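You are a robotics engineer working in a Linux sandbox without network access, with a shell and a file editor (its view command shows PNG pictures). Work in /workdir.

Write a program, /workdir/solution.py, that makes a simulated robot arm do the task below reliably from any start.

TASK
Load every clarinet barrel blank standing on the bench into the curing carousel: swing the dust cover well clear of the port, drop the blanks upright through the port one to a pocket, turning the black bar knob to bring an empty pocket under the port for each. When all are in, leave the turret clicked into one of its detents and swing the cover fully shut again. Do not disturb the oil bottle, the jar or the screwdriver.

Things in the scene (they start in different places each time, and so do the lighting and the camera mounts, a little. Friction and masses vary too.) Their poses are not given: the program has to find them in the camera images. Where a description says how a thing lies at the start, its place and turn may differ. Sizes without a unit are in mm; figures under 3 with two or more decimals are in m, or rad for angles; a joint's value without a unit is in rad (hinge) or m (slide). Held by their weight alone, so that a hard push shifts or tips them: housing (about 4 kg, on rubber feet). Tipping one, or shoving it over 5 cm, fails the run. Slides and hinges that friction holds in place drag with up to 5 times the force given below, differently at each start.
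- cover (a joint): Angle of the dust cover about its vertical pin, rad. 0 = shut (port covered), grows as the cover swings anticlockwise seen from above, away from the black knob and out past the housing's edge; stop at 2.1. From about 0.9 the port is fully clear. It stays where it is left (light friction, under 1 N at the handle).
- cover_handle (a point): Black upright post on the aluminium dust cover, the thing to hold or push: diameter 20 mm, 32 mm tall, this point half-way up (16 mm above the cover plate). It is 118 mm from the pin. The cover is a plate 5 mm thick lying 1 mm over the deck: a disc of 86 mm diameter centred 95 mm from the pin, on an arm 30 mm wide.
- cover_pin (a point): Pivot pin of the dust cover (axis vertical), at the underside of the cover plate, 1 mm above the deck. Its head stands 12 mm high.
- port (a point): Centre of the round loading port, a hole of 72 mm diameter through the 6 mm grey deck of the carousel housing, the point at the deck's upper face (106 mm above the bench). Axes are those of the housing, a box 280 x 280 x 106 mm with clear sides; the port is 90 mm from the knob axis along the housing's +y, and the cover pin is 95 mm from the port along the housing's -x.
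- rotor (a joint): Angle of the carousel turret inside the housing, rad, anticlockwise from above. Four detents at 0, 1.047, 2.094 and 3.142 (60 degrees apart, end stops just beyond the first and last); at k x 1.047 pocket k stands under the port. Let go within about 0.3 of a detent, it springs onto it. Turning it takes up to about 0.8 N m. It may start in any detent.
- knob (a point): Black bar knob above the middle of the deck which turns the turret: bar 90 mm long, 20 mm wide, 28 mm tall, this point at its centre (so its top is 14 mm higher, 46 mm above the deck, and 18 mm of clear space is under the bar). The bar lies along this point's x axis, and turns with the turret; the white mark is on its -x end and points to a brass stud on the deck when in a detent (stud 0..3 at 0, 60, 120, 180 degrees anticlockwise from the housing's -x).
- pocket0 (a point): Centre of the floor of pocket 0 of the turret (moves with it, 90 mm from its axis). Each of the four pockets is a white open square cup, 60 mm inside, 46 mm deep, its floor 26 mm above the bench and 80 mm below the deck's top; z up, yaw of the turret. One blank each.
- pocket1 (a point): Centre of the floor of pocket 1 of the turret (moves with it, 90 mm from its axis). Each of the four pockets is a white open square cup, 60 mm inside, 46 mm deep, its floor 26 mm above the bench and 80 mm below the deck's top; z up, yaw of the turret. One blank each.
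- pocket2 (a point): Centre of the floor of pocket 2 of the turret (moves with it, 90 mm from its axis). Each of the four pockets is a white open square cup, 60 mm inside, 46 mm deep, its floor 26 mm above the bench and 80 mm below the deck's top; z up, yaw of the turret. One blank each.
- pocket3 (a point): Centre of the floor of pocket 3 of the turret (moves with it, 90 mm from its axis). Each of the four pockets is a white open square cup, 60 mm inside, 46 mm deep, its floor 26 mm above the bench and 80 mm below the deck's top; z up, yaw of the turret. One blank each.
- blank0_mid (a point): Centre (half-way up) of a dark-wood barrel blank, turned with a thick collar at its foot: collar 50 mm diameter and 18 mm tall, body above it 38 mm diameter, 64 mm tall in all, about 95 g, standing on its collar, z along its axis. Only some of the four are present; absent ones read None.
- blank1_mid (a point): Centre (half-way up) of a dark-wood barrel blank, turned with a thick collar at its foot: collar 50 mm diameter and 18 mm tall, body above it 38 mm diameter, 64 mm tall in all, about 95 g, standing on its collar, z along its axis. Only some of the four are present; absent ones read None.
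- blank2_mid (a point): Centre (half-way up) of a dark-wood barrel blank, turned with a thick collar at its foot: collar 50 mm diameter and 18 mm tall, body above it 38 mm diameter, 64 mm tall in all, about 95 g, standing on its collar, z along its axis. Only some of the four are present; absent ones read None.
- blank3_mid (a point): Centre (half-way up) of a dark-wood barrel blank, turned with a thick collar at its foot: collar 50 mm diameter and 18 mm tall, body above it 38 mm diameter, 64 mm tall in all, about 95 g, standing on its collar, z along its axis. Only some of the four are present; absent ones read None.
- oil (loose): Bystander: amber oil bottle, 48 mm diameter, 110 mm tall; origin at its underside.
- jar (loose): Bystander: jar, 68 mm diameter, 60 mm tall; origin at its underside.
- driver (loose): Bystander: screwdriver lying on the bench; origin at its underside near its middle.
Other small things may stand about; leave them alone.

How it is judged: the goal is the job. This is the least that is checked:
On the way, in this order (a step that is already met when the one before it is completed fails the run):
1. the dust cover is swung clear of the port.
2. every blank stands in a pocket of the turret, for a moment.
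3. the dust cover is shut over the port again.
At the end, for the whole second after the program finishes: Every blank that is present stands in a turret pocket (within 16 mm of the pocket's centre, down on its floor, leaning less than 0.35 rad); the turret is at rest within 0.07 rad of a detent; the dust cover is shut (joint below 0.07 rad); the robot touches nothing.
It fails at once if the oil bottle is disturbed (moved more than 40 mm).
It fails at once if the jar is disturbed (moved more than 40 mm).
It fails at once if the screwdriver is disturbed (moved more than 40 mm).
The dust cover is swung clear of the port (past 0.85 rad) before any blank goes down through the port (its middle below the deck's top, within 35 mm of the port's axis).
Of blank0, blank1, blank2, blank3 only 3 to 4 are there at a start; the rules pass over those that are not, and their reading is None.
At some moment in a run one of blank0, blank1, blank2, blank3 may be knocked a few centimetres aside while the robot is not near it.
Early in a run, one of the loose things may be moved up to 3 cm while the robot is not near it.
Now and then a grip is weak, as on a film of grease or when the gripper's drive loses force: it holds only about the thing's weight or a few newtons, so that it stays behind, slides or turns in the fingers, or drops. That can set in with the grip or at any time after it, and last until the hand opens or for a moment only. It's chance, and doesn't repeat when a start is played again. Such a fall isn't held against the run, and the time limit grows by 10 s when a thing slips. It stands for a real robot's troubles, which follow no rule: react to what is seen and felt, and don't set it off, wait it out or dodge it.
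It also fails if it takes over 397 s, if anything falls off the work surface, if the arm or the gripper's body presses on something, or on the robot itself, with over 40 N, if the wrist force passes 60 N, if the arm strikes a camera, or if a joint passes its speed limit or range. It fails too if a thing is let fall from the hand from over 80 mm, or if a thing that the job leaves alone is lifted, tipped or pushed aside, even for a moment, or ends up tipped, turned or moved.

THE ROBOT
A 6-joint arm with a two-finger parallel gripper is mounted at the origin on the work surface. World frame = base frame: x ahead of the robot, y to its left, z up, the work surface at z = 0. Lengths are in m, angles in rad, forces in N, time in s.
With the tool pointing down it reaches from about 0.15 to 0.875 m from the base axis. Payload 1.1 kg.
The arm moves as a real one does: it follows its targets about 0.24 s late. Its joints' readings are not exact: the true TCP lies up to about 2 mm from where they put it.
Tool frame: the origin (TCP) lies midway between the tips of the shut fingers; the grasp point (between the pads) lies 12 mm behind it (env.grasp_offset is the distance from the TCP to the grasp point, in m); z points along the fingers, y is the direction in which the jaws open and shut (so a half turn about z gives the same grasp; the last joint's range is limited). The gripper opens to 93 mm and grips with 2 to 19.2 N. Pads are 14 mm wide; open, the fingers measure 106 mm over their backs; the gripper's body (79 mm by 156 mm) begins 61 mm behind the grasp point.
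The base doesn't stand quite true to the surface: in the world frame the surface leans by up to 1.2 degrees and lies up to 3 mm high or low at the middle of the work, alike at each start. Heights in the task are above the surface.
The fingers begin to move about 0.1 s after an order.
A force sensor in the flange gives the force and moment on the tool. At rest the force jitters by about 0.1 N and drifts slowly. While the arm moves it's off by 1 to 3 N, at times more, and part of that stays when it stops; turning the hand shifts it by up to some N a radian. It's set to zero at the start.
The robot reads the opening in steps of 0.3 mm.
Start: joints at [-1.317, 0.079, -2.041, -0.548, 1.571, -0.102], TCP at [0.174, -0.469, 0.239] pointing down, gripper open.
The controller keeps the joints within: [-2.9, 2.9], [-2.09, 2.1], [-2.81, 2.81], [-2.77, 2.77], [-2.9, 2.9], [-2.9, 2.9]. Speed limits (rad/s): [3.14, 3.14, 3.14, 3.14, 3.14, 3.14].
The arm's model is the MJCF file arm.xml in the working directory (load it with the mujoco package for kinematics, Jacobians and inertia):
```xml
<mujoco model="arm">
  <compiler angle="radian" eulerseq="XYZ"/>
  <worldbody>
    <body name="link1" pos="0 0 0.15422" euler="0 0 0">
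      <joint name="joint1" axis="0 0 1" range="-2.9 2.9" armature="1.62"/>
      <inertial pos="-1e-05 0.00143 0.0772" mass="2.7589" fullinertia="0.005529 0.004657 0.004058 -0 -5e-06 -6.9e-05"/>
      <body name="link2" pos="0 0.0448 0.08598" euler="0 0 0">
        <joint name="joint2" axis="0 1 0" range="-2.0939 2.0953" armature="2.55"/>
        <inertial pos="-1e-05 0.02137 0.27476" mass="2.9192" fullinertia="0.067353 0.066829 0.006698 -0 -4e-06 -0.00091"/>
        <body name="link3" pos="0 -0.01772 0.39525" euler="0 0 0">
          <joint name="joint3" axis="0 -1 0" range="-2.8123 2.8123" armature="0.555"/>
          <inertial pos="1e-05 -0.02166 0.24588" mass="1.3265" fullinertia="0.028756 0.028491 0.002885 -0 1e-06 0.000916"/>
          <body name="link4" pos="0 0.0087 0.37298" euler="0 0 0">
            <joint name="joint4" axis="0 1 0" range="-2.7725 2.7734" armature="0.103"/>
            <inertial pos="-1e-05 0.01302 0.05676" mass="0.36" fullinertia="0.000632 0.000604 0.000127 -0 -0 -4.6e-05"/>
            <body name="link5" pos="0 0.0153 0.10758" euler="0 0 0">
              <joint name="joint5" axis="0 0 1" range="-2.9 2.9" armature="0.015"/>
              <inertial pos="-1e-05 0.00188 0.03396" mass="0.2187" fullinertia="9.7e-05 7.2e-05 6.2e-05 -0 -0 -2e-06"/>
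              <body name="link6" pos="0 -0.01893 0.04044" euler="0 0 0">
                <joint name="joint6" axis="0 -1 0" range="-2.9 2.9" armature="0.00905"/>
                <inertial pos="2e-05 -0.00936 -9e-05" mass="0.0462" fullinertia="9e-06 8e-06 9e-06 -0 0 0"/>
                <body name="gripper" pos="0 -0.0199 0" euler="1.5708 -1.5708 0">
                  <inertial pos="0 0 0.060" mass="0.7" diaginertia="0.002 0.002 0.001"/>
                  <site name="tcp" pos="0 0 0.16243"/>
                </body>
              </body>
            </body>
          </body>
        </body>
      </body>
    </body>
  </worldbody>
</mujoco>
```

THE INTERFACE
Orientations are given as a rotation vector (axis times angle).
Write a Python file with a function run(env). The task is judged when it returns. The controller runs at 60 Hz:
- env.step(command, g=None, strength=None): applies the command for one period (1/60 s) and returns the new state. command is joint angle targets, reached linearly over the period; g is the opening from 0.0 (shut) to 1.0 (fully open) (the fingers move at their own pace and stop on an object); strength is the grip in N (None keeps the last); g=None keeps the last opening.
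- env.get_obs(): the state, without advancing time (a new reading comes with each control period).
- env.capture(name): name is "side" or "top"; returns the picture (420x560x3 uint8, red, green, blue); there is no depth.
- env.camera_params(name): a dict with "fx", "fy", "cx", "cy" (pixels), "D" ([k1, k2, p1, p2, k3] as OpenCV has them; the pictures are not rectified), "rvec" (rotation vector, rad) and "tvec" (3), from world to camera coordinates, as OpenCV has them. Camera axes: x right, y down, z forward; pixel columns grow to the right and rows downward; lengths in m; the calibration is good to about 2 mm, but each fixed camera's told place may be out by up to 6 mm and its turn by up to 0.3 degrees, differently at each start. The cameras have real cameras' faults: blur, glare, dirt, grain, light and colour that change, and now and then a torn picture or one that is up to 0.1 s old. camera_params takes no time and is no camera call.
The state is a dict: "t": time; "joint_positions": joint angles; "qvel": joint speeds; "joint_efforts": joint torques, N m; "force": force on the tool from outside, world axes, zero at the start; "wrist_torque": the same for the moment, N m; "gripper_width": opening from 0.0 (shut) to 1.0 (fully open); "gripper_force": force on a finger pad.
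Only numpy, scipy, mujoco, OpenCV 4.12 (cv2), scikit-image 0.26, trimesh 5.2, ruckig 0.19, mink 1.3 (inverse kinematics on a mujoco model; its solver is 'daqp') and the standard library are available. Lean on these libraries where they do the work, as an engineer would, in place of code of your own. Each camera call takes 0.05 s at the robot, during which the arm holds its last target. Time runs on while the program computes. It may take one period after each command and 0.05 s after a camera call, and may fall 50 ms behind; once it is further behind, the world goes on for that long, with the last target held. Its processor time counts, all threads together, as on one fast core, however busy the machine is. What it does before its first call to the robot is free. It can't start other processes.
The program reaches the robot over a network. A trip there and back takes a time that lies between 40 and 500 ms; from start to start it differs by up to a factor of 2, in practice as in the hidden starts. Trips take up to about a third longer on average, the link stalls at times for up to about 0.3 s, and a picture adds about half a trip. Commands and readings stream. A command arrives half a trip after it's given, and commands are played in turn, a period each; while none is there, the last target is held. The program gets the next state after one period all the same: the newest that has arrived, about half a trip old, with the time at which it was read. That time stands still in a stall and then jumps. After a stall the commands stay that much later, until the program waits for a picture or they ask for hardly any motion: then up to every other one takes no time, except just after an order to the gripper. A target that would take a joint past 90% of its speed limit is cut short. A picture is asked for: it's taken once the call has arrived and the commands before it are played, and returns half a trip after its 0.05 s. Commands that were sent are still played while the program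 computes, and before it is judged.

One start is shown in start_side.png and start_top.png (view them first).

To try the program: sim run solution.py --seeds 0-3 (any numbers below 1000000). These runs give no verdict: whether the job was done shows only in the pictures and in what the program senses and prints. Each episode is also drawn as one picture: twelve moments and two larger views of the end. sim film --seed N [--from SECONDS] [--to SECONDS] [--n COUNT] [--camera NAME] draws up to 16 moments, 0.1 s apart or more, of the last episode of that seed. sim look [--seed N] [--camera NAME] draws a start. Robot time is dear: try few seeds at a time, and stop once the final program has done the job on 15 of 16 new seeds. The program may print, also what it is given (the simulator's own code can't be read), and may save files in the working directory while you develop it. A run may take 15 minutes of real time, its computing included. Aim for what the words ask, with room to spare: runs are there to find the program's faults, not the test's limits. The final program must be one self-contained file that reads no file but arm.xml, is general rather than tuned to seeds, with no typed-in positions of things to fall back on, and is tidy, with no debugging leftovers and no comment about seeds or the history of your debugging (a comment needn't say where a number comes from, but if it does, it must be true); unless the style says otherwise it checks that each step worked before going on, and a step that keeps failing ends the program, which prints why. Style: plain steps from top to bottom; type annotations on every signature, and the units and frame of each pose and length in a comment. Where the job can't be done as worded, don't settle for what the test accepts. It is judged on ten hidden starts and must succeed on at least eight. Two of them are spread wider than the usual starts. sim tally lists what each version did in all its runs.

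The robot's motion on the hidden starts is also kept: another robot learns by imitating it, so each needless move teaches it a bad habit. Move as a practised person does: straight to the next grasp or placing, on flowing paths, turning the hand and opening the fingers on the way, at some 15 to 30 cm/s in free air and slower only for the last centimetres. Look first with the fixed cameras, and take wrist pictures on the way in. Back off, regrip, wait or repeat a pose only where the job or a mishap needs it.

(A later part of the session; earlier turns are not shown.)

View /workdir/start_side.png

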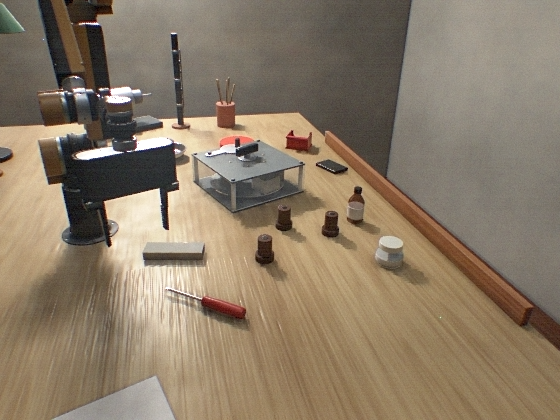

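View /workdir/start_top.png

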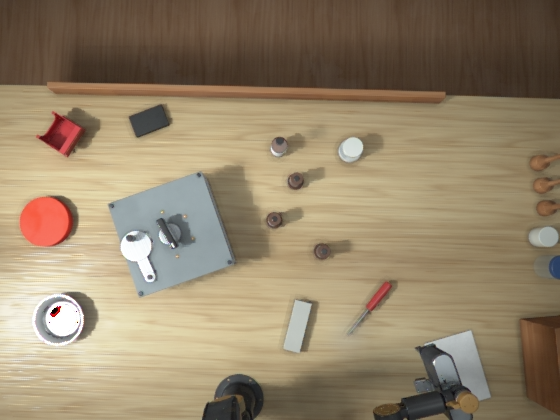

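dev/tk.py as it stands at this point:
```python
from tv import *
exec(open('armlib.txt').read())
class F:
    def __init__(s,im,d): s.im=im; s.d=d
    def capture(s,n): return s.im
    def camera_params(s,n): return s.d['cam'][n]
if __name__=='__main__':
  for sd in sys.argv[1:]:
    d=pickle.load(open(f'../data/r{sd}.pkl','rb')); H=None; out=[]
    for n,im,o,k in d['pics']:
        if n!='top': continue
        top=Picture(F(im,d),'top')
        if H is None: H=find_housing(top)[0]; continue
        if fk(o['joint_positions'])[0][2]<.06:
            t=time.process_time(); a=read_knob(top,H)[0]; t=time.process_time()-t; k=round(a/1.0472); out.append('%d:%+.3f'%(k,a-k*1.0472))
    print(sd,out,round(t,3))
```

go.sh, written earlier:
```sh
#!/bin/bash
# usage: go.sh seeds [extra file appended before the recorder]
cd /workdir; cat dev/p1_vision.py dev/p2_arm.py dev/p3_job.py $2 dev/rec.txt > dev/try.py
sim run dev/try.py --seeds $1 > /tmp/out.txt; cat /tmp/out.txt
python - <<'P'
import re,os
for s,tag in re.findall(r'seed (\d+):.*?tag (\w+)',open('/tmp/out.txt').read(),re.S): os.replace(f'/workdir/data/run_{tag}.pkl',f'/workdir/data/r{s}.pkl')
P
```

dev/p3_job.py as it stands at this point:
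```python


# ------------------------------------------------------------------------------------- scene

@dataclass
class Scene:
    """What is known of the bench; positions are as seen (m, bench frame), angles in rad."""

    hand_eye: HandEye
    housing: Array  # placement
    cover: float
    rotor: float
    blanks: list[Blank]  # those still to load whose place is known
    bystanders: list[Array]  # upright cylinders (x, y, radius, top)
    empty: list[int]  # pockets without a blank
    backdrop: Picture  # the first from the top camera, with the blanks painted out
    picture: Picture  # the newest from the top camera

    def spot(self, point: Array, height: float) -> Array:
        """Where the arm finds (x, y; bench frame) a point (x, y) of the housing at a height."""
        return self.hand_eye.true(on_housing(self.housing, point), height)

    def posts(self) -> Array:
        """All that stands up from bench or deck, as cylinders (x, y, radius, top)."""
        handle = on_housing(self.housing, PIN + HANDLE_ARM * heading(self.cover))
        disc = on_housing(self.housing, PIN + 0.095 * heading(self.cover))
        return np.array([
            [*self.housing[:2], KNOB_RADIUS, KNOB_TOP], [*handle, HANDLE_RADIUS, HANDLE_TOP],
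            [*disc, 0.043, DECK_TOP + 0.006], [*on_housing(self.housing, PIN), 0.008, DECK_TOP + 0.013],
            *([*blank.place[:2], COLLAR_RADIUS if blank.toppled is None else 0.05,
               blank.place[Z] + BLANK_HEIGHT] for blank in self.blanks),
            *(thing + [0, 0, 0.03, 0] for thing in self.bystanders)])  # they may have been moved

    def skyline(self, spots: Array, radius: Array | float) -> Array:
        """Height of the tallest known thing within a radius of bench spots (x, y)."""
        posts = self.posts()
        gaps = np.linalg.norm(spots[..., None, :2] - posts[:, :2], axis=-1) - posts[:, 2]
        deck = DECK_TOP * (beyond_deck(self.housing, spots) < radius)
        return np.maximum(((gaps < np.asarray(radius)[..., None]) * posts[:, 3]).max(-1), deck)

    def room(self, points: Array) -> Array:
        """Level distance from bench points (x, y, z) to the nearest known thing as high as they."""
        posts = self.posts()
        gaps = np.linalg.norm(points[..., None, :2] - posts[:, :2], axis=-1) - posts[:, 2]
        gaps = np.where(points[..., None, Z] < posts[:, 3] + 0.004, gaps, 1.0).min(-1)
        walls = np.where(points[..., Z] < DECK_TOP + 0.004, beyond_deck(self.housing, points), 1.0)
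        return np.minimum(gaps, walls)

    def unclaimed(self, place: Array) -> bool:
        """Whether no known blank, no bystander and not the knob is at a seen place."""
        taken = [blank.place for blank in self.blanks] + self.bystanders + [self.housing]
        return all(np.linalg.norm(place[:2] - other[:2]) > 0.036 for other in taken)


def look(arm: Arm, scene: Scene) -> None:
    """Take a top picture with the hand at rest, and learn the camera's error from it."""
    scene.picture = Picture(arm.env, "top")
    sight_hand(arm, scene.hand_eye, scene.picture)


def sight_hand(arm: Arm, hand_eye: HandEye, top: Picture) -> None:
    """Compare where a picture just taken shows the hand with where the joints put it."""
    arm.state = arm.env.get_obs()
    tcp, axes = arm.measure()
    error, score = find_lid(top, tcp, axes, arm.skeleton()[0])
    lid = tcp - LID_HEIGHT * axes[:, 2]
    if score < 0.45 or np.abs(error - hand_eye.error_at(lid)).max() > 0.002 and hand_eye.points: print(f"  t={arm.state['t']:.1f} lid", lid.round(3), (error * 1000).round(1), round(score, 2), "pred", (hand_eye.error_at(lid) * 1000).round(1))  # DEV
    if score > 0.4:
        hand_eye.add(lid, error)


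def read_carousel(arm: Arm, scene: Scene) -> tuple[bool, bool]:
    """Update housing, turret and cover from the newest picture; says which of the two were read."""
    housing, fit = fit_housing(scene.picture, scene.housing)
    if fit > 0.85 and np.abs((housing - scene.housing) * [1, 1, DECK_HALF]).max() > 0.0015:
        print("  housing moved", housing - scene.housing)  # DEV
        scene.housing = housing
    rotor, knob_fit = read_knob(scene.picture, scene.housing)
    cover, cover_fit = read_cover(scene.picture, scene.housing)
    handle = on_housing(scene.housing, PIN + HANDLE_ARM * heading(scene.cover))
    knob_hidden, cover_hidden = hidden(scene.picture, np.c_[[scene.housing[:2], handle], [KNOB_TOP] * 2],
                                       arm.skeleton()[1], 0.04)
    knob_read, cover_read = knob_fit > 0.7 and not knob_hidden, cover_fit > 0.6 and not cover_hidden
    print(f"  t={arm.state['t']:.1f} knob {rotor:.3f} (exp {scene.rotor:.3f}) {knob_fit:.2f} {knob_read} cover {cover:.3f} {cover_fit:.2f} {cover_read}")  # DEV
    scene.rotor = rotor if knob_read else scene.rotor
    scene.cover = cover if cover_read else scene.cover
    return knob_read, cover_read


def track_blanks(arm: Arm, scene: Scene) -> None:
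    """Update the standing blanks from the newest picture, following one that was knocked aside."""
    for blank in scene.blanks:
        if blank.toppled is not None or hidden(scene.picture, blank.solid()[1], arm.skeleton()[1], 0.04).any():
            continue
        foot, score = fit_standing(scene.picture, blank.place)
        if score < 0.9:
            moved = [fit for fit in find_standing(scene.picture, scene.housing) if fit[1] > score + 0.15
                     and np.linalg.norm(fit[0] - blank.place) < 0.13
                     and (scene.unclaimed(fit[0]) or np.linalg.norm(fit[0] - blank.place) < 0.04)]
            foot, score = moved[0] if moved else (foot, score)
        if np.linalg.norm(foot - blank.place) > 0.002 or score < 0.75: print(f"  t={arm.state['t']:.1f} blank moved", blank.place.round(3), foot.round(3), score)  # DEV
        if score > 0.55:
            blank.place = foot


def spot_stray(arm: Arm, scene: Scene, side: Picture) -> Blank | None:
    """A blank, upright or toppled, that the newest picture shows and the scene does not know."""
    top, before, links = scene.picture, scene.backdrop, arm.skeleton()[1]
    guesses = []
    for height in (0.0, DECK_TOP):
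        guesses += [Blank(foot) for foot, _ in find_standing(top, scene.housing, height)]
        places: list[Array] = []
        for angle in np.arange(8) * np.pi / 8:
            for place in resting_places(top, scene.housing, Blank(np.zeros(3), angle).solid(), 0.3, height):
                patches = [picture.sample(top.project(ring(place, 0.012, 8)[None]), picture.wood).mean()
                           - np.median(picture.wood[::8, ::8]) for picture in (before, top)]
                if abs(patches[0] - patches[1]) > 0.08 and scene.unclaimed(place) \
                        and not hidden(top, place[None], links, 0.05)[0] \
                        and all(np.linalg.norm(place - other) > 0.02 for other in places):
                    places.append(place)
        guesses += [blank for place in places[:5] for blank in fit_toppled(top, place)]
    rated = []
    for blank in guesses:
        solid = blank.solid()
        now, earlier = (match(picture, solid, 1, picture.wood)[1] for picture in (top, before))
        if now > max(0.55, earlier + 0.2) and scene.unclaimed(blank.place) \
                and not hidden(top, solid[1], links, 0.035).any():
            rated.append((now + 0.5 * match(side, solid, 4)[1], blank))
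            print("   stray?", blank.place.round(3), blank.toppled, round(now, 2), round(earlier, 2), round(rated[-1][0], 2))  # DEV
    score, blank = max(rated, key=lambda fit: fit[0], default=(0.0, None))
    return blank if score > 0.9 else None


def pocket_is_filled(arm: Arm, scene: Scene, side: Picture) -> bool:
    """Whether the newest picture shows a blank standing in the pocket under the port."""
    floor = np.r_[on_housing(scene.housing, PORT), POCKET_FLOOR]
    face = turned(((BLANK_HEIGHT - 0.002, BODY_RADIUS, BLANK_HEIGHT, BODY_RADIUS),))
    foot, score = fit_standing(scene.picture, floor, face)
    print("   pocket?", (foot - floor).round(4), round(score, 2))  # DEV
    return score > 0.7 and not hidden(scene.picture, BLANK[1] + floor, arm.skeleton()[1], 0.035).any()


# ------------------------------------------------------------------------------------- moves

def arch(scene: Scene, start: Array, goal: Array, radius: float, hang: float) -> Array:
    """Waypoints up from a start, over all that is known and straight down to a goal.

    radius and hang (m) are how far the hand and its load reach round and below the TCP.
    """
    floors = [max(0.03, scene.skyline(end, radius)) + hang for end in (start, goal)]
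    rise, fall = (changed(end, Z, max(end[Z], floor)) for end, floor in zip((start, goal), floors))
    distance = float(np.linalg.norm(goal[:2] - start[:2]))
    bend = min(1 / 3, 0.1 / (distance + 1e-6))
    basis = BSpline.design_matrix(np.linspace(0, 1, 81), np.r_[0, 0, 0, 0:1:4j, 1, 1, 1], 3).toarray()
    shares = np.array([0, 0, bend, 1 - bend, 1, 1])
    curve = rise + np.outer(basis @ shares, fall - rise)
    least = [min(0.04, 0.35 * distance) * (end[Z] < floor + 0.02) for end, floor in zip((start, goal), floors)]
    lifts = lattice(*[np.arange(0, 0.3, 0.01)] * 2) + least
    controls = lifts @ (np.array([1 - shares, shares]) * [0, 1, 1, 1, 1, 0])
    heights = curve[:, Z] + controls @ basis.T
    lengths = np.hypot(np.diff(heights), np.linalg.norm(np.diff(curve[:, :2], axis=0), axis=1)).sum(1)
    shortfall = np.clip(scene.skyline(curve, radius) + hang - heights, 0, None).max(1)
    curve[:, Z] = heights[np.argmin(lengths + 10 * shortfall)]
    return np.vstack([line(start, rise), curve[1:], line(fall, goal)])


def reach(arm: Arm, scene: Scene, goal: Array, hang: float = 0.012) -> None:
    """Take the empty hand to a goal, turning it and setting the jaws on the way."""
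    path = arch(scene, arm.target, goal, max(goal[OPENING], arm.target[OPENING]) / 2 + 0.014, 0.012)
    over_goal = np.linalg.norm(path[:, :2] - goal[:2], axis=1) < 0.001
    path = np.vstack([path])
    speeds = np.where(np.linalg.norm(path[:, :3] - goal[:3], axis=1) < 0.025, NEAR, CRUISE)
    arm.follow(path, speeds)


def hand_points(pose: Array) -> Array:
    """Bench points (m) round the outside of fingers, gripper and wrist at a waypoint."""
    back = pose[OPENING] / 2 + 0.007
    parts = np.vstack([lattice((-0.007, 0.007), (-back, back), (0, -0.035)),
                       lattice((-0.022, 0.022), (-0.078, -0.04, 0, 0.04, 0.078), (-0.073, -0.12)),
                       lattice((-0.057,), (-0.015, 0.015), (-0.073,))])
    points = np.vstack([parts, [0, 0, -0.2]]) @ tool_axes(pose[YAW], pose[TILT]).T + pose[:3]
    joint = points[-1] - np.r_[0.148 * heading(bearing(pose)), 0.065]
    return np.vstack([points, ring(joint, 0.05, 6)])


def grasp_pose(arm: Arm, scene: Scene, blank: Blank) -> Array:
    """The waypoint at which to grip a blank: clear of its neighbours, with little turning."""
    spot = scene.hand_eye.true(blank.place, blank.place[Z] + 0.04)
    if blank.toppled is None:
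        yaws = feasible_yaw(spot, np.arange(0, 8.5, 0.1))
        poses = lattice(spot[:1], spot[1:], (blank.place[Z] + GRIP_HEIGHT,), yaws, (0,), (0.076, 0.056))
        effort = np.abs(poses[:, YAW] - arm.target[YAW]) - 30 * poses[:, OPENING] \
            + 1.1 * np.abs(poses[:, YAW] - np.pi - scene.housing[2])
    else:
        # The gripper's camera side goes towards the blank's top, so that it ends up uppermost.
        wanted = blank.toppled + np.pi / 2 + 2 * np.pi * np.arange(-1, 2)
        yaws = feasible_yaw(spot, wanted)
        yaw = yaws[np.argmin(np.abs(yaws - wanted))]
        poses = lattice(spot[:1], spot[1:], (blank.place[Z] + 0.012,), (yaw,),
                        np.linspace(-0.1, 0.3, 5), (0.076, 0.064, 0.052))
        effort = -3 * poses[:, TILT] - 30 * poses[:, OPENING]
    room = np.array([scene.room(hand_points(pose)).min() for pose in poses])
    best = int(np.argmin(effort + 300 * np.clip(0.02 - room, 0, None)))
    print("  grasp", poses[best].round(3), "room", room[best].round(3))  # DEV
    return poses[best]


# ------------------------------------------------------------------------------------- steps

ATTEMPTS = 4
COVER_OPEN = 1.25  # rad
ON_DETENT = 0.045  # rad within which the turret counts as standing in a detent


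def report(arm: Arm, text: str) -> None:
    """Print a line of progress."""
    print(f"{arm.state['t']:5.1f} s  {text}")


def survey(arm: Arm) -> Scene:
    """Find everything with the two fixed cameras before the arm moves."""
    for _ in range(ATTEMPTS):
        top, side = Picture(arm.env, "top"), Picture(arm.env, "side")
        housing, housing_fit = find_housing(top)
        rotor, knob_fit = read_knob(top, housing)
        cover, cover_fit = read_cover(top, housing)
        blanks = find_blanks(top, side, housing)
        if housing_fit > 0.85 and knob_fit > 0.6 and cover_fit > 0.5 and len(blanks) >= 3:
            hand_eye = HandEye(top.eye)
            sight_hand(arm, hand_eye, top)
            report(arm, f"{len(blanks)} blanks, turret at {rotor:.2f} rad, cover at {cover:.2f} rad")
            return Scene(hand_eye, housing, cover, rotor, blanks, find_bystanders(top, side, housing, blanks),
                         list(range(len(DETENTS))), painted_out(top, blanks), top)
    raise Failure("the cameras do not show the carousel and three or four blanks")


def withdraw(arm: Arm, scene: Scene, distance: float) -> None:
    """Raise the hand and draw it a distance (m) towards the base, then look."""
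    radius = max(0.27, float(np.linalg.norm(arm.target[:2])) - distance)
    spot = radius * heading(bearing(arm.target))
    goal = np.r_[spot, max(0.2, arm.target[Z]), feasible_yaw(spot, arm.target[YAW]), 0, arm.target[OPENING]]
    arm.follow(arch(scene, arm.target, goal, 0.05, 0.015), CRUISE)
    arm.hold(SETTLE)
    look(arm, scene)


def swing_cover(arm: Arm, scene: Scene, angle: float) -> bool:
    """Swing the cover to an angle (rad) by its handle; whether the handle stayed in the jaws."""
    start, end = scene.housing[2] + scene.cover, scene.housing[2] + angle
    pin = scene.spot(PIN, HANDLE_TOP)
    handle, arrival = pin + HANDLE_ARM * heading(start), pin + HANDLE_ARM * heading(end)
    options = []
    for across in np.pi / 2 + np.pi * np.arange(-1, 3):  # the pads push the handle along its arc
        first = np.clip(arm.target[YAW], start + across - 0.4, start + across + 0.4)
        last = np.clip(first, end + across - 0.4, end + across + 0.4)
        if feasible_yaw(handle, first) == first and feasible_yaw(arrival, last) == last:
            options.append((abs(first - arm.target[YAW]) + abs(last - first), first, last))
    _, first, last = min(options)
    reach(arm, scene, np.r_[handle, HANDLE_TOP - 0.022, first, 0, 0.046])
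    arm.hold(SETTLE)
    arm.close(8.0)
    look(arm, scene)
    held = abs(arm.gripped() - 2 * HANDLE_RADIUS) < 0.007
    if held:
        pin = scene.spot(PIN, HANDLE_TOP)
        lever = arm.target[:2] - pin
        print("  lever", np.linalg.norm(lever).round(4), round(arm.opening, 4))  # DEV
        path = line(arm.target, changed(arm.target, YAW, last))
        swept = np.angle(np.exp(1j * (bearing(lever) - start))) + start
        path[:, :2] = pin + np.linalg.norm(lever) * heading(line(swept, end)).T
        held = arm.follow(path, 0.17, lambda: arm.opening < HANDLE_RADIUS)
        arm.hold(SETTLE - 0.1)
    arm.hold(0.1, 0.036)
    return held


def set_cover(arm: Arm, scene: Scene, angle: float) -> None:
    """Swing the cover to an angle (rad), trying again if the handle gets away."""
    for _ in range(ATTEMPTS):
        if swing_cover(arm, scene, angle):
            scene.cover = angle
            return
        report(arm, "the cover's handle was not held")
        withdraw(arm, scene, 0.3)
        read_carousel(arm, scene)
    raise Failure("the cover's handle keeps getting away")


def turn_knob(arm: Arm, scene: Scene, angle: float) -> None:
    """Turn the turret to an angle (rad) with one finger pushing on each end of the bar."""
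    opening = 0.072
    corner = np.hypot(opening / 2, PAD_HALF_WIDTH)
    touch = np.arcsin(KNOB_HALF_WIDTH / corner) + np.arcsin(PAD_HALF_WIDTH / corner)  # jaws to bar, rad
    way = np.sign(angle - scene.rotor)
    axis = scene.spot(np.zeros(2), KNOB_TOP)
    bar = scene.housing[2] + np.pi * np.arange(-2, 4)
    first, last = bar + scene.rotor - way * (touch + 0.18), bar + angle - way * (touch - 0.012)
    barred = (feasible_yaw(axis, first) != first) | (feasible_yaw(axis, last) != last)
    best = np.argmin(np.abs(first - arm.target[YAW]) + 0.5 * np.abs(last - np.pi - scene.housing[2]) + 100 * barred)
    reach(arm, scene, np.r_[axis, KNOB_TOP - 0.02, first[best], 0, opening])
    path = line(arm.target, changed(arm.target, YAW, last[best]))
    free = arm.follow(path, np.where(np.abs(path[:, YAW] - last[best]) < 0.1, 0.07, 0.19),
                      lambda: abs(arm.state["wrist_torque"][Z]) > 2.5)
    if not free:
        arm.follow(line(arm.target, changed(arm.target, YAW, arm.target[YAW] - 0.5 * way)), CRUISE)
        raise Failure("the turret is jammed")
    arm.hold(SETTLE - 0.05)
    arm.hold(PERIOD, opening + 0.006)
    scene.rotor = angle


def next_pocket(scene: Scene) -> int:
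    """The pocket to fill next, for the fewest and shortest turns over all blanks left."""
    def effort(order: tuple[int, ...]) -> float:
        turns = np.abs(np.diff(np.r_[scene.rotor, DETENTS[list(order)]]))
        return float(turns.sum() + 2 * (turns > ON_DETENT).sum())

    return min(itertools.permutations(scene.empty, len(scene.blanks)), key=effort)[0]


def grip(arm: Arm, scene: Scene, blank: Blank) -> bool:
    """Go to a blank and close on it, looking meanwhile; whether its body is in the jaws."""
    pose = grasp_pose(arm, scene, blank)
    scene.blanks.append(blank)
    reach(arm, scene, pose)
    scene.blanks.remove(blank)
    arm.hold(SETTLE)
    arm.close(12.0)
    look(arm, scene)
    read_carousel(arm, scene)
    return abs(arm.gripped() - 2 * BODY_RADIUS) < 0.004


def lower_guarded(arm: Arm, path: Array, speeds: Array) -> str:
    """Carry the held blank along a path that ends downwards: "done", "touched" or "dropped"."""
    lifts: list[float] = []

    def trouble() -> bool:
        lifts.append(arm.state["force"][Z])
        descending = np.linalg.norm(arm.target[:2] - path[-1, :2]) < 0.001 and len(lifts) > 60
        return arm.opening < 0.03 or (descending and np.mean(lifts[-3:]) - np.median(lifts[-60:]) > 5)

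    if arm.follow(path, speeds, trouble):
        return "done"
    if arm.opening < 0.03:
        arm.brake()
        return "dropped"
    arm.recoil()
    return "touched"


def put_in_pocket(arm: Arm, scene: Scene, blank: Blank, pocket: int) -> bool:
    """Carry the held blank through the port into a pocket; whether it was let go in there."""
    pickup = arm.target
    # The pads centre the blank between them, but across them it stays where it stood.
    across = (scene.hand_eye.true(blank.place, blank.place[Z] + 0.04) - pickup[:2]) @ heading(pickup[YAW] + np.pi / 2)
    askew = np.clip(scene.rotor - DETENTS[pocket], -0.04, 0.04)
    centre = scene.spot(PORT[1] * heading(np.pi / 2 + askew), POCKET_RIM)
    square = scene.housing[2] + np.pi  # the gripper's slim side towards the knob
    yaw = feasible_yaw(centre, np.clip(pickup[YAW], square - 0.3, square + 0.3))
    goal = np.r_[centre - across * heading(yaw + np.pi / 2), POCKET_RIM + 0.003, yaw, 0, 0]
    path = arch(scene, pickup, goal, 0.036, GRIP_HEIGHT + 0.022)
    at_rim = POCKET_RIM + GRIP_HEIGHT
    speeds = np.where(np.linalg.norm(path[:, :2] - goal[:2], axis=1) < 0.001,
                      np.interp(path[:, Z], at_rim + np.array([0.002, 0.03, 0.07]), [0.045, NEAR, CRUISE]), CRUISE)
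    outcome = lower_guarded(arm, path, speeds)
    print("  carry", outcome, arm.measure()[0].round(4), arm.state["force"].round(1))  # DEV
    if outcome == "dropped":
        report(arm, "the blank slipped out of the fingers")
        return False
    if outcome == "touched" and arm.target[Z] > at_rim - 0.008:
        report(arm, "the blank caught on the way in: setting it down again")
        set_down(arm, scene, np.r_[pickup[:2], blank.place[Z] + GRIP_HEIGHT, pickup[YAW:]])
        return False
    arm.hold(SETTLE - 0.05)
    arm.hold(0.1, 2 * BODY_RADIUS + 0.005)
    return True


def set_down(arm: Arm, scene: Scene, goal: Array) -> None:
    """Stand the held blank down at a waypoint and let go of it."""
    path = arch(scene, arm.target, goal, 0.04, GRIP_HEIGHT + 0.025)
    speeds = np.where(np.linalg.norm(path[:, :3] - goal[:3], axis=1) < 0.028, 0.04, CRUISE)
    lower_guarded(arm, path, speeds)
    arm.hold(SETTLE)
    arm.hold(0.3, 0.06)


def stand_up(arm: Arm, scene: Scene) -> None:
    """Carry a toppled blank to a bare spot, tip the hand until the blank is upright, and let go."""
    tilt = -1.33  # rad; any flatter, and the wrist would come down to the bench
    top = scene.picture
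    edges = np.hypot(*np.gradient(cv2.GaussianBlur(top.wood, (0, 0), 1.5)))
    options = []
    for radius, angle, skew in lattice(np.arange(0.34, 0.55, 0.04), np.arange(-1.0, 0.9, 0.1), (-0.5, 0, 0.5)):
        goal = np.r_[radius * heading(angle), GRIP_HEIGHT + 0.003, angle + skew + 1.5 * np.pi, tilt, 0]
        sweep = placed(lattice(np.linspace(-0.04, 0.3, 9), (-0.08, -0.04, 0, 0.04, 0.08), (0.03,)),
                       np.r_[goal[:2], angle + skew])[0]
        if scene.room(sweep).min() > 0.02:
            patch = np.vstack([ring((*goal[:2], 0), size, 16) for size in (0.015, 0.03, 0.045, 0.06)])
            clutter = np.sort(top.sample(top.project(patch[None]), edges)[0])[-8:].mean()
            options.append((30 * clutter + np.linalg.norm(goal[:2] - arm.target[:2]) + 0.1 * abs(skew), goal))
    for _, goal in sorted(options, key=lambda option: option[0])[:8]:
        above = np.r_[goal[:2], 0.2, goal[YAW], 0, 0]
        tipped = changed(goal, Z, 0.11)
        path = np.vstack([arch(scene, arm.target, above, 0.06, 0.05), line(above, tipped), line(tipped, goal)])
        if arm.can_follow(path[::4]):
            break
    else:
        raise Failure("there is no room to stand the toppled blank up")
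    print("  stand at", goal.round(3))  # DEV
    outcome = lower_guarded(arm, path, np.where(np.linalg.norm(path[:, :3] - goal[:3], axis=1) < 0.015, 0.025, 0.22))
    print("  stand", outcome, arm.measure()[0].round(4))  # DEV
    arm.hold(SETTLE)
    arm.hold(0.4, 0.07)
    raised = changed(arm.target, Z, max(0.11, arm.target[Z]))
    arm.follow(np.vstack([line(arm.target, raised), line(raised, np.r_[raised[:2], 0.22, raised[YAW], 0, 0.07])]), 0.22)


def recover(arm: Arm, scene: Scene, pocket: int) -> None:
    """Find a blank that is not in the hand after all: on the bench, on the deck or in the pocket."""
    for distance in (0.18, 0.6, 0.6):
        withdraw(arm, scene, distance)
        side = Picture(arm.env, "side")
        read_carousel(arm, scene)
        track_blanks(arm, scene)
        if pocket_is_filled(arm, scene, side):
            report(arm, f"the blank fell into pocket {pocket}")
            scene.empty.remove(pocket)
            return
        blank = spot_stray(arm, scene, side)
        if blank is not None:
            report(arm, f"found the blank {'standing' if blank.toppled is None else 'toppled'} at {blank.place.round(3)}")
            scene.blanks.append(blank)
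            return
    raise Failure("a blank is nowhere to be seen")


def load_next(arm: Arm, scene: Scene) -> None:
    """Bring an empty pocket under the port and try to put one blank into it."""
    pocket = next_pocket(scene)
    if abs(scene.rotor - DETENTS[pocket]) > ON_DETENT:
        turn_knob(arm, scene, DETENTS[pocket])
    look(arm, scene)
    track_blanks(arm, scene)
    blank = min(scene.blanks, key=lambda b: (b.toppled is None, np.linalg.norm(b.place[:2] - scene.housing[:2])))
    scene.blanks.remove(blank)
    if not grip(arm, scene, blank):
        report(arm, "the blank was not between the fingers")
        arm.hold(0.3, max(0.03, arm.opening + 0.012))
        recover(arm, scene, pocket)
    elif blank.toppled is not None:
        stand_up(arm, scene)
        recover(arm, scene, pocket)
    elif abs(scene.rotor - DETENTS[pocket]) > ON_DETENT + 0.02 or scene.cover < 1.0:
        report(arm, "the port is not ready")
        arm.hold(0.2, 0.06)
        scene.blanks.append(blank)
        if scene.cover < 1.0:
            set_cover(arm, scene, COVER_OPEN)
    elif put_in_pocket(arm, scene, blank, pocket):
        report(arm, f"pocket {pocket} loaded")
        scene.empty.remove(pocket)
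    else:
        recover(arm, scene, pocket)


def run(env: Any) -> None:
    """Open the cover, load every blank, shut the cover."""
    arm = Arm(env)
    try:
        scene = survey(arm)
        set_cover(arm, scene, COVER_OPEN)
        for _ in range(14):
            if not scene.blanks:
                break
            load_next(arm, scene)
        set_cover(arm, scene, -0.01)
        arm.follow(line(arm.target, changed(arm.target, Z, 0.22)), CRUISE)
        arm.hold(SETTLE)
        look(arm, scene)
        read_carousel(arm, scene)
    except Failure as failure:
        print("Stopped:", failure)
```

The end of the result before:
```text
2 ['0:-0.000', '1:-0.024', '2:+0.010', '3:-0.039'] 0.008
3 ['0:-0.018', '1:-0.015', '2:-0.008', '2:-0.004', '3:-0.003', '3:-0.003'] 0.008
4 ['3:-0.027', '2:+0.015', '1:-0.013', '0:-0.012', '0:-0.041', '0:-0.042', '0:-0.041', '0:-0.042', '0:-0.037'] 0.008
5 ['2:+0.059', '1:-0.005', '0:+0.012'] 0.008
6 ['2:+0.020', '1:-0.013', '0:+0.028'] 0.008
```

```bash
cd /workdir/dev; cat > tdef.py <<'E'
from tk import *
for sd in sys.argv[1:]:
    d=pickle.load(open(f'../data/r{sd}.pkl','rb')); L=d['log']; T=np.array([l[2]['wrist_torque'][2] for l in L]); i=0; A=[];b=[]
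    print('seed',sd)
    while i<len(L):
        if abs(T[i])>.6 and L[i][1]>.7:
            k=[j for j in range(i,min(i+40,len(L))) if abs(T[j])>.6]; pc=fk(L[k[-1]][0])[0]; rows=[]
            for j in k:
                p,R=fk(L[j][2]['joint_positions']); a=np.arctan2(R[1,1],R[0,1])-np.sign(T[j])*.468; n=heading(a+np.pi/2); rows.append((*n,n@(p-pc)[:2]*1000,n@L[j][2]['force'][:2],*(p-pc)*1000,abs(T[j])))
            m=np.mean(rows,0); print('  t%.0f n=(%.2f %.2f) defl %.2f F %.1f  xyz %.1f %.1f %.1f T %.2f'%(L[i][2]['t'],*m)); A.append(m[:2]); b.append(m[2]); i+=90
        i+=1
    if len(b)>1: print('  fit',np.linalg.lstsq(np.array(A),np.array(b),rcond=None)[0].round(2))
E
python tdef.py 2 3 4 5 6
```

```text
seed 2
  t10 n=(0.50 -0.86) defl -0.52 F -1.9  xyz -0.5 0.3 -0.2 T 0.88
  t21 n=(0.20 -0.97) defl 0.27 F -0.1  xyz -0.1 -0.3 0.1 T 0.85
  t33 n=(0.94 -0.32) defl -0.55 F -11.3  xyz -0.4 0.7 0.1 T 0.85
  t47 n=(0.73 0.67) defl -0.67 F -9.1  xyz -0.7 -0.2 -0.3 T 0.88
  fit [-0.76 -0.19]
seed 3
  t10 n=(0.65 -0.76) defl -1.03 F -7.7  xyz -0.5 0.9 0.5 T 0.92
  t20 n=(0.36 -0.93) defl -1.29 F -4.4  xyz 0.4 1.5 0.8 T 0.87
  t31 n=(0.99 -0.13) defl -0.52 F -11.9  xyz -0.4 1.1 0.5 T 0.88
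  t49 n=(0.61 0.78) defl 0.46 F 0.9  xyz 0.3 0.4 0.7 T 0.93
  fit [-0.46  1.06]
seed 4
  t20 n=(-0.21 -0.97) defl -0.88 F -0.4  xyz -0.1 0.9 0.6 T 0.93
  t32 n=(0.94 0.31) defl -0.53 F -10.8  xyz -0.4 -0.7 0.5 T 0.94
  t44 n=(0.72 -0.68) defl -1.51 F -9.8  xyz -1.2 1.0 -0.1 T 0.93
  fit [-0.97  1.14]
seed 5
  t23 n=(0.95 0.30) defl 0.31 F -1.9  xyz 0.3 0.2 0.7 T 0.94
  t35 n=(0.72 -0.67) defl 0.14 F 0.6  xyz 0.3 0.1 0.5 T 0.88
  fit [0.29 0.1 ]
seed 6
  t22 n=(1.00 0.04) defl -1.01 F -22.5  xyz -1.0 -1.1 0.2 T 0.83
  t34 n=(0.55 -0.83) defl -0.82 F -4.3  xyz -0.5 0.6 0.2 T 0.88
  fit [-1.02  0.31]
```

```bash
cd /workdir/dev; python - <<'E'
s=open('p3_job.py').read()
s=s.replace("(touch - 0.012)","(touch - 0.02)")
s=s.replace('''    arm.hold(SETTLE - 0.05)
    arm.hold(PERIOD, opening + 0.006)
    scene.rotor = angle''','''    arm.hold(SETTLE)
    look(arm, scene)
    arm.hold(PERIOD, opening + 0.008)
    scene.rotor = angle''')
s=s.replace('''        turn_knob(arm, scene, DETENTS[pocket])
    look(arm, scene)
''','''        turn_knob(arm, scene, DETENTS[pocket])
    else:
        look(arm, scene)
''')
s=s.replace("    scene.rotor = rotor if knob_read else scene.rotor\n","""    if knob_read:  # near where it was put, the picture is no surer than the push was
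        scene.rotor = rotor if abs(rotor - scene.rotor) > 0.075 else (rotor + scene.rotor) / 2
""")
s=s.replace('''        arm.follow(line(arm.target, changed(arm.target, Z, 0.22)), CRUISE)
        arm.hold(SETTLE)
        look(arm, scene)
''','''        withdraw(arm, scene, 0.18)
''')
s=s.replace('''            print("   stray?"''','''            if rated[-1][0] > 0.8: print("   stray?"''')
open('p3_job.py','w').write(s)
E
cat > drop.txt <<'E'


_run0 = run
class _Drop:
    def __init__(s, env):
        s.e = env; s.n = 0; s.left = 3; s.open = 0; s.grasp_offset = env.grasp_offset; s.skip = False
        s.rng = np.random.default_rng(int(abs(env.camera_params('top')['tvec'][0]) * 1e7) + SALT); s.at = s.rng.uniform(LO, HI) * 60
        s.get_obs, s.camera_params, s.capture = env.get_obs, env.camera_params, env.capture
        s.clean = 0
    def step(s, q, g=None, strength=None):
        holding = g == 0 and strength == 12
        if not holding and s.n > 30: s.clean = max(0, s.clean - 1)
        s.n = s.n + 1 if holding else 0
        if s.left and not s.clean and s.n > s.at and not STANDING[0]:
            s.left -= 1; s.open = 14; s.clean = 3; s.at = s.rng.uniform(LO, HI) * 60; print('  ** INJECT at', round(s.n / 60, 2))
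        if s.open: s.open -= 1; g = 0.43
        return s.e.step(q, g, strength)
STANDING = [False]; _su = stand_up
def stand_up(arm, scene):
    STANDING[0] = True
    try: return _su(arm, scene)
    finally: STANDING[0] = False
def run(env): _run0(_Drop(env))
SALT, LO, HI = 0, 0.7, 2.9
E
./go.sh 7-9 dev/drop.txt
```

```text
seed 7: ran (24.77 s, 2.75 s of it while the program computed)
  peaks (forces smoothed over 0.04 s; joint_speed as a share of its limit): {'wrist_N': 7.56, 'joint_speed': 0.44}
  printed:
      0.7 s  3 blanks, turret at 0.86 rad, cover at 0.18 rad
      lever 0.1181 0.0196
      grasp [ 0.495 -0.135  0.042  2.8    0.     0.076] room 0.033
      t=13.3 knob 1.048 (exp 1.047) 1.62 True cover 1.235 1.55 True
      ** INJECT at 1.73
      carry dropped [0.6074 0.1466 0.1874] [ 0.7 -1.   0. ]
     15.8 s  the blank slipped out of the fingers
      t=17.7 lid [0.437 0.112 0.361] [ 0.4 -1.9] 0.83 pred [-2.  -3.1]
      t=17.7 knob 1.052 (exp 1.048) 1.46 True cover 1.235 1.55 True
       pocket? [ 0.0067 -0.0027  0.    ] 0.29
      t=20.5 knob 1.052 (exp 1.050) 1.47 True cover 1.235 1.54 True
       pocket? [ 0.0067 -0.0026  0.    ] 0.28
       stray? [0.542 0.09  0.106] None 0.63 0.01 0.84
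      t=22.2 knob 1.052 (exp 1.051) 1.47 True cover 1.235 1.56 True
       pocket? [ 0.0067 -0.0026  0.    ] 0.29
       stray? [0.542 0.09  0.106] None 0.63 0.01 0.83
    Stopped: a blank is nowhere to be seen
    tag a8e7abab
seed 8: ran (119.97 s, 13.6 s of it while the program computed)
  peaks (forces smoothed over 0.04 s; joint_speed as a share of its limit): {'wrist_N': 8.72, 'joint_speed': 0.46}
  printed:
      1.1 s  3 blanks, turret at 1.15 rad, cover at 0.04 rad
      t=5.8 lid [0.544 0.263 0.284] [ 3.3 -2.7] 0.8 pred [-1.5 -2.8]
      lever 0.1223 0.0196
      grasp [ 0.598 -0.235  0.042  3.1    0.     0.076] room 0.051
      t=14.8 knob 1.033 (exp 1.047) 1.61 True cover 1.240 1.79 True
      ** INJECT at 2.53
      carry dropped [0.5189 0.2586 0.1447] [-0.5  1.   0.1]
     18.2 s  the blank slipped out of the fingers
      t=20.4 lid [0.358 0.18  0.361] [ 4.8 -0.2] 0.76 pred [ 2.  -2.2]
      t=20.4 knob 1.039 (exp 1.040) 1.59 True cover 1.240 1.78 True
      t=20.4 blank moved [ 0.559 -0.342  0.   ] [ 0.565 -0.268  0.   ] 1.2992441654205322
       pocket? [ 0.0009 -0.0135  0.    ] 0.26
       stray? [0.512 0.246 0.106] None 0.68 0.23 0.97
     20.4 s  found the blank standing at [0.512 0.246 0.106]
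      t=22.5 blank moved [0.512 0.246 0.106] [0.513 0.246 0.106] 0.6869039260782301
      grasp [0.51  0.249 0.148 3.1   0.    0.076] room 0.038
      t=24.8 knob 1.035 (exp 1.040) 1.52 True cover 1.240 1.78 True
     25.0 s  the blank was not between the fingers
      t=27.5 knob 1.039 (exp 1.037) 1.61 True cover 1.240 1.78 True
       pocket? [ 0.0005 -0.0135  0.    ] 0.25
       stray? [0.513 0.246 0.106] None 0.69 0.23 0.98
     27.5 s  found the blank standing at [0.513 0.246 0.106]
      t=29.4 blank moved [0.513 0.246 0.106] [0.513 0.246 0.106] 0.7090800255537033
      grasp [0.51  0.249 0.148 3.1   0.    0.076] room 0.038
      t=31.7 knob 1.034 (exp 1.038) 1.56 True cover 1.225 1.78 True
     31.9 s  the blank was not between the fingers
      t=34.2 knob 1.040 (exp 1.036) 1.62 True cover 1.240 1.78 True
       pocket? [ 0.0005 -0.0133  0.    ] 0.22
       stray? [0.513 0.246 0.106] None 0.68 0.23 0.97
     34.2 s  found the blank standing at [0.513 0.246 0.106]
      t=36.1 blank moved [0.513 0.246 0.106] [0.513 0.246 0.106] 0.7116796271875501
      grasp [0.51  0.249 0.148 3.1   0.    0.076] room 0.038
      t=38.4 knob 1.036 (exp 1.038) 1.50 True cover 1.240 1.78 True
     38.6 s  the blank was not between the fingers
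      t=41.1 knob 1.040 (exp 1.037) 1.62 True cover 1.240 1.78 True
       pocket? [ 0.0001 -0.0134  0.    ] 0.23
       stray? [0.512 0.246 0.106] None 0.7 0.23 0.98
     41.1 s  found the blank standing at [0.512 0.246 0.106]
      t=42.9 blank moved [0.512 0.246 0.106] [0.513 0.246 0.106] 0.6796167219581548
      grasp [0.51  0.249 0.148 3.1   0.    0.076] room 0.038
      t=45.3 knob 1.034 (exp 1.039) 1.47 True cover 1.240 1.78 True
     45.5 s  the blank was not between the fingers
      t=48.0 knob 1.040 (exp 1.037) 1.61 True cover 1.240 1.78 True
       pocket? [ 0.0005 -0.0135  0.    ] 0.23
       stray? [0.512 0.246 0.106] None 0.69 0.23 0.98
     48.0 s  found the blank standing at [0.512 0.246 0.106]
      t=50.0 blank moved [0.512 0.246 0.106] [0.513 0.246 0.106] 0.6703557474538684
      grasp [0.51  0.249 0.148 3.1   0.    0.076] room 0.038
      t=52.3 knob 1.036 (exp 1.038) 1.50 True cover 1.220 1.79 True
     52.5 s  the blank was not between the fingers
      t=55.0 knob 1.039 (exp 1.037) 1.61 True cover 1.240 1.78 True
       pocket? [ 0.0037 -0.0127  0.    ] 0.34
       stray? [0.512 0.246 0.106] None 0.68 0.23 0.97
     55.0 s  found the blank standing at [0.512 0.246 0.106]
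      t=56.9 blank moved [0.512 0.246 0.106] [0.513 0.246 0.106] 0.6953009543940425
      grasp [0.511 0.249 0.148 3.1   0.    0.076] room 0.038
      t=59.2 knob 1.035 (exp 1.038) 1.54 True cover 1.220 1.78 True
     59.5 s  the blank was not between the fingers
      t=61.9 knob 1.041 (exp 1.037) 1.61 True cover 1.240 1.78 True
       pocket? [ 0.0058 -0.0116  0.    ] 0.46
       stray? [0.512 0.246 0.106] None 0.69 0.23 0.97
     61.9 s  found the blank standing at [0.512 0.246 0.106]
      t=63.7 blank moved [0.512 0.246 0.106] [0.513 0.246 0.106] 0.6925182887353003
      grasp [0.511 0.249 0.148 3.1   0.    0.076] room 0.038
      t=66.0 knob 1.035 (exp 1.039) 1.50 True cover 1.240 1.78 True
     66.3 s  the blank was not between the fingers
      t=68.6 knob 1.040 (exp 1.037) 1.62 True cover 1.240 1.78 True
       pocket? [ 0.0005 -0.0133  0.    ] 0.23
       stray? [0.512 0.246 0.106] None 0.69 0.23 0.98
     68.6 s  found the blank standing at [0.512 0.246 0.106]
      t=70.5 blank moved [0.512 0.246 0.106] [0.513 0.246 0.106] 0.6718339202925563
      grasp [0.511 0.249 0.148 3.1   0.    0.076] room 0.038
      t=72.8 knob 1.034 (exp 1.039) 1.55 True cover 1.240 1.78 True
     73.0 s  the blank was not between the fingers
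      t=75.4 knob 1.040 (exp 1.036) 1.63 True cover 1.240 1.78 True
       pocket? [ 0.0005 -0.0133  0.    ] 0.2
       stray? [0.513 0.246 0.106] None 0.68 0.23 0.97
     75.4 s  found the blank standing at [0.513 0.246 0.106]
      t=77.3 blank moved [0.513 0.246 0.106] [0.513 0.246 0.106] 0.6829483732581139
      grasp [0.511 0.249 0.148 3.1   0.    0.076] room 0.039
      t=79.7 knob 1.034 (exp 1.038) 1.51 True cover 1.240 1.78 True
     79.9 s  the blank was not between the fingers
      t=82.2 knob 1.039 (exp 1.036) 1.61 True cover 1.240 1.78 True
       pocket? [ 0.0005 -0.0133  0.    ] 0.22
       stray? [0.513 0.246 0.106] None 0.69 0.23 0.98
     82.2 s  found the blank standing at [0.513 0.246 0.106]
      t=84.1 blank moved [0.513 0.246 0.106] [0.513 0.246 0.106] 0.6883206043858081
      grasp [0.511 0.249 0.148 3.1   0.    0.076] room 0.039
      t=86.4 knob 1.034 (exp 1.038) 1.49 True cover 1.240 1.78 True
     86.6 s  the blank was not between the fingers
      t=89.0 knob 1.037 (exp 1.036) 1.59 True cover 1.240 1.78 True
       pocket? [ 0.0003 -0.0132  0.    ] 0.18
       stray? [0.512 0.246 0.106] None 0.7 0.23 0.98
     89.0 s  found the blank standing at [0.512 0.246 0.106]
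      t=91.0 blank moved [0.512 0.246 0.106] [0.513 0.246 0.106] 0.6874021417461336
      grasp [0.511 0.249 0.148 3.1   0.    0.076] room 0.039
      t=93.3 knob 1.034 (exp 1.036) 1.53 True cover 1.240 1.78 True
     93.6 s  the blank was not between the fingers
      t=96.0 knob 1.039 (exp 1.035) 1.62 True cover 1.240 1.78 True
       pocket? [ 0.0005 -0.0132  0.    ] 0.2
       stray? [0.512 0.246 0.106] None 0.69 0.23 0.98
     96.0 s  found the blank standing at [0.512 0.246 0.106]
      t=97.9 blank moved [0.512 0.246 0.106] [0.513 0.246 0.106] 0.6760122826090083
      grasp [0.511 0.249 0.148 3.1   0.    0.076] room 0.039
      t=100.2 knob 1.034 (exp 1.037) 1.50 True cover 1.240 1.78 True
    100.4 s  the blank was not between the fingers
      t=102.8 knob 1.042 (exp 1.035) 1.62 True cover 1.240 1.78 True
       pocket? [ 0.0001 -0.0134  0.    ] 0.23
       stray? [0.513 0.246 0.106] None 0.69 0.23 0.98
    102.8 s  found the blank standing at [0.513 0.246 0.106]
      t=104.7 blank moved [0.513 0.246 0.106] [0.513 0.246 0.106] 0.6653928179293871
      grasp [0.511 0.249 0.148 3.1   0.    0.076] room 0.039
      t=107.0 knob 1.033 (exp 1.039) 1.49 True cover 1.240 1.78 True
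    107.2 s  the blank was not between the fingers
      t=109.6 knob 1.039 (exp 1.036) 1.62 True cover 1.240 1.78 True
       pocket? [ 0.0005 -0.0133  0.    ] 0.24
       stray? [0.513 0.246 0.106] None 0.69 0.23 0.98
    109.6 s  found the blank standing at [0.513 0.246 0.106]
      lever 0.1183 0.0196
      t=118.4 knob 1.045 (exp 1.037) 1.50 True cover 0.020 1.82 True
    tag 1600813d
seed 9: ran (25.11 s, 2.76 s of it while the program computed)
  peaks (forces smoothed over 0.04 s; joint_speed as a share of its limit): {'wrist_N': 9.28, 'joint_speed': 0.57}
  printed:
      0.6 s  4 blanks, turret at 0.15 rad, cover at 0.02 rad
      t=4.9 lid [0.505 0.28  0.284] [8.9 0.3] 0.48 pred [3.8 1.6]
      lever 0.1216 0.0196
      grasp [ 0.625 -0.149  0.042  3.6    0.     0.076] room 0.076
      t=12.9 knob -0.028 (exp 0.000) 1.48 True cover 1.235 1.22 True
      ** INJECT at 2.62
      carry dropped [0.4824 0.2686 0.1234] [ 0.2  0.6 -0.1]
     16.4 s  the blank slipped out of the fingers
      t=18.3 lid [0.326 0.182 0.361] [11.5  4.7] 0.56 pred [8.2 1.6]
      housing moved [ 0.      -0.0005   0.01125]
      t=18.3 knob -0.048 (exp -0.014) 1.44 True cover 1.215 1.20 True
       pocket? [-0.0069 -0.0091  0.    ] 0.46
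      t=20.9 knob -0.048 (exp -0.031) 1.53 True cover 1.215 1.22 True
       pocket? [-0.0109 -0.0069  0.    ] 0.55
      t=22.6 knob -0.038 (exp -0.040) 1.41 True cover 1.210 1.22 True
       pocket? [-0.0095 -0.0084  0.    ] 0.61
    Stopped: a blank is nowhere to be seen
    tag c11e09a1
seed 7 drawn, picture: /workdir/pics/film_90_7.png
seed 8 drawn, picture: /workdir/pics/film_90_8.png
seed 9 drawn, picture: /workdir/pics/film_90_9.png
3 run
```

```bash
cd /workdir/dev; cat > zp.py <<'E'
# zoom on the port/deck in both cameras: zp.py seed:time ...
from tk import *
ims=[]
for a in sys.argv[1:]:
    sd,t=a.split(':'); d=pickle.load(open(f'../data/r{sd}.pkl','rb')); H=find_housing(Picture(F(d['pics'][0][1],d),'top'))[0]
    for n in('top','side'):
        im=min([p for p in d['pics'] if p[0]==n],key=lambda p:abs(p[2]['t']-float(t)))[1]; p=Picture(F(im,d),n)
        u=p.project(np.r_[on_housing(H,PORT*.5),.1]).astype(int); ims.append(cv2.resize(im[u[1]-60:u[1]+60,u[0]-75:u[0]+75],None,fx=4,fy=4,interpolation=cv2.INTER_CUBIC))
save('/tmp/z.png',ims,2 if len(ims)<8 else 4)
E
python zp.py 7:21 8:27.5 9:21
```

View /tmp/z.png

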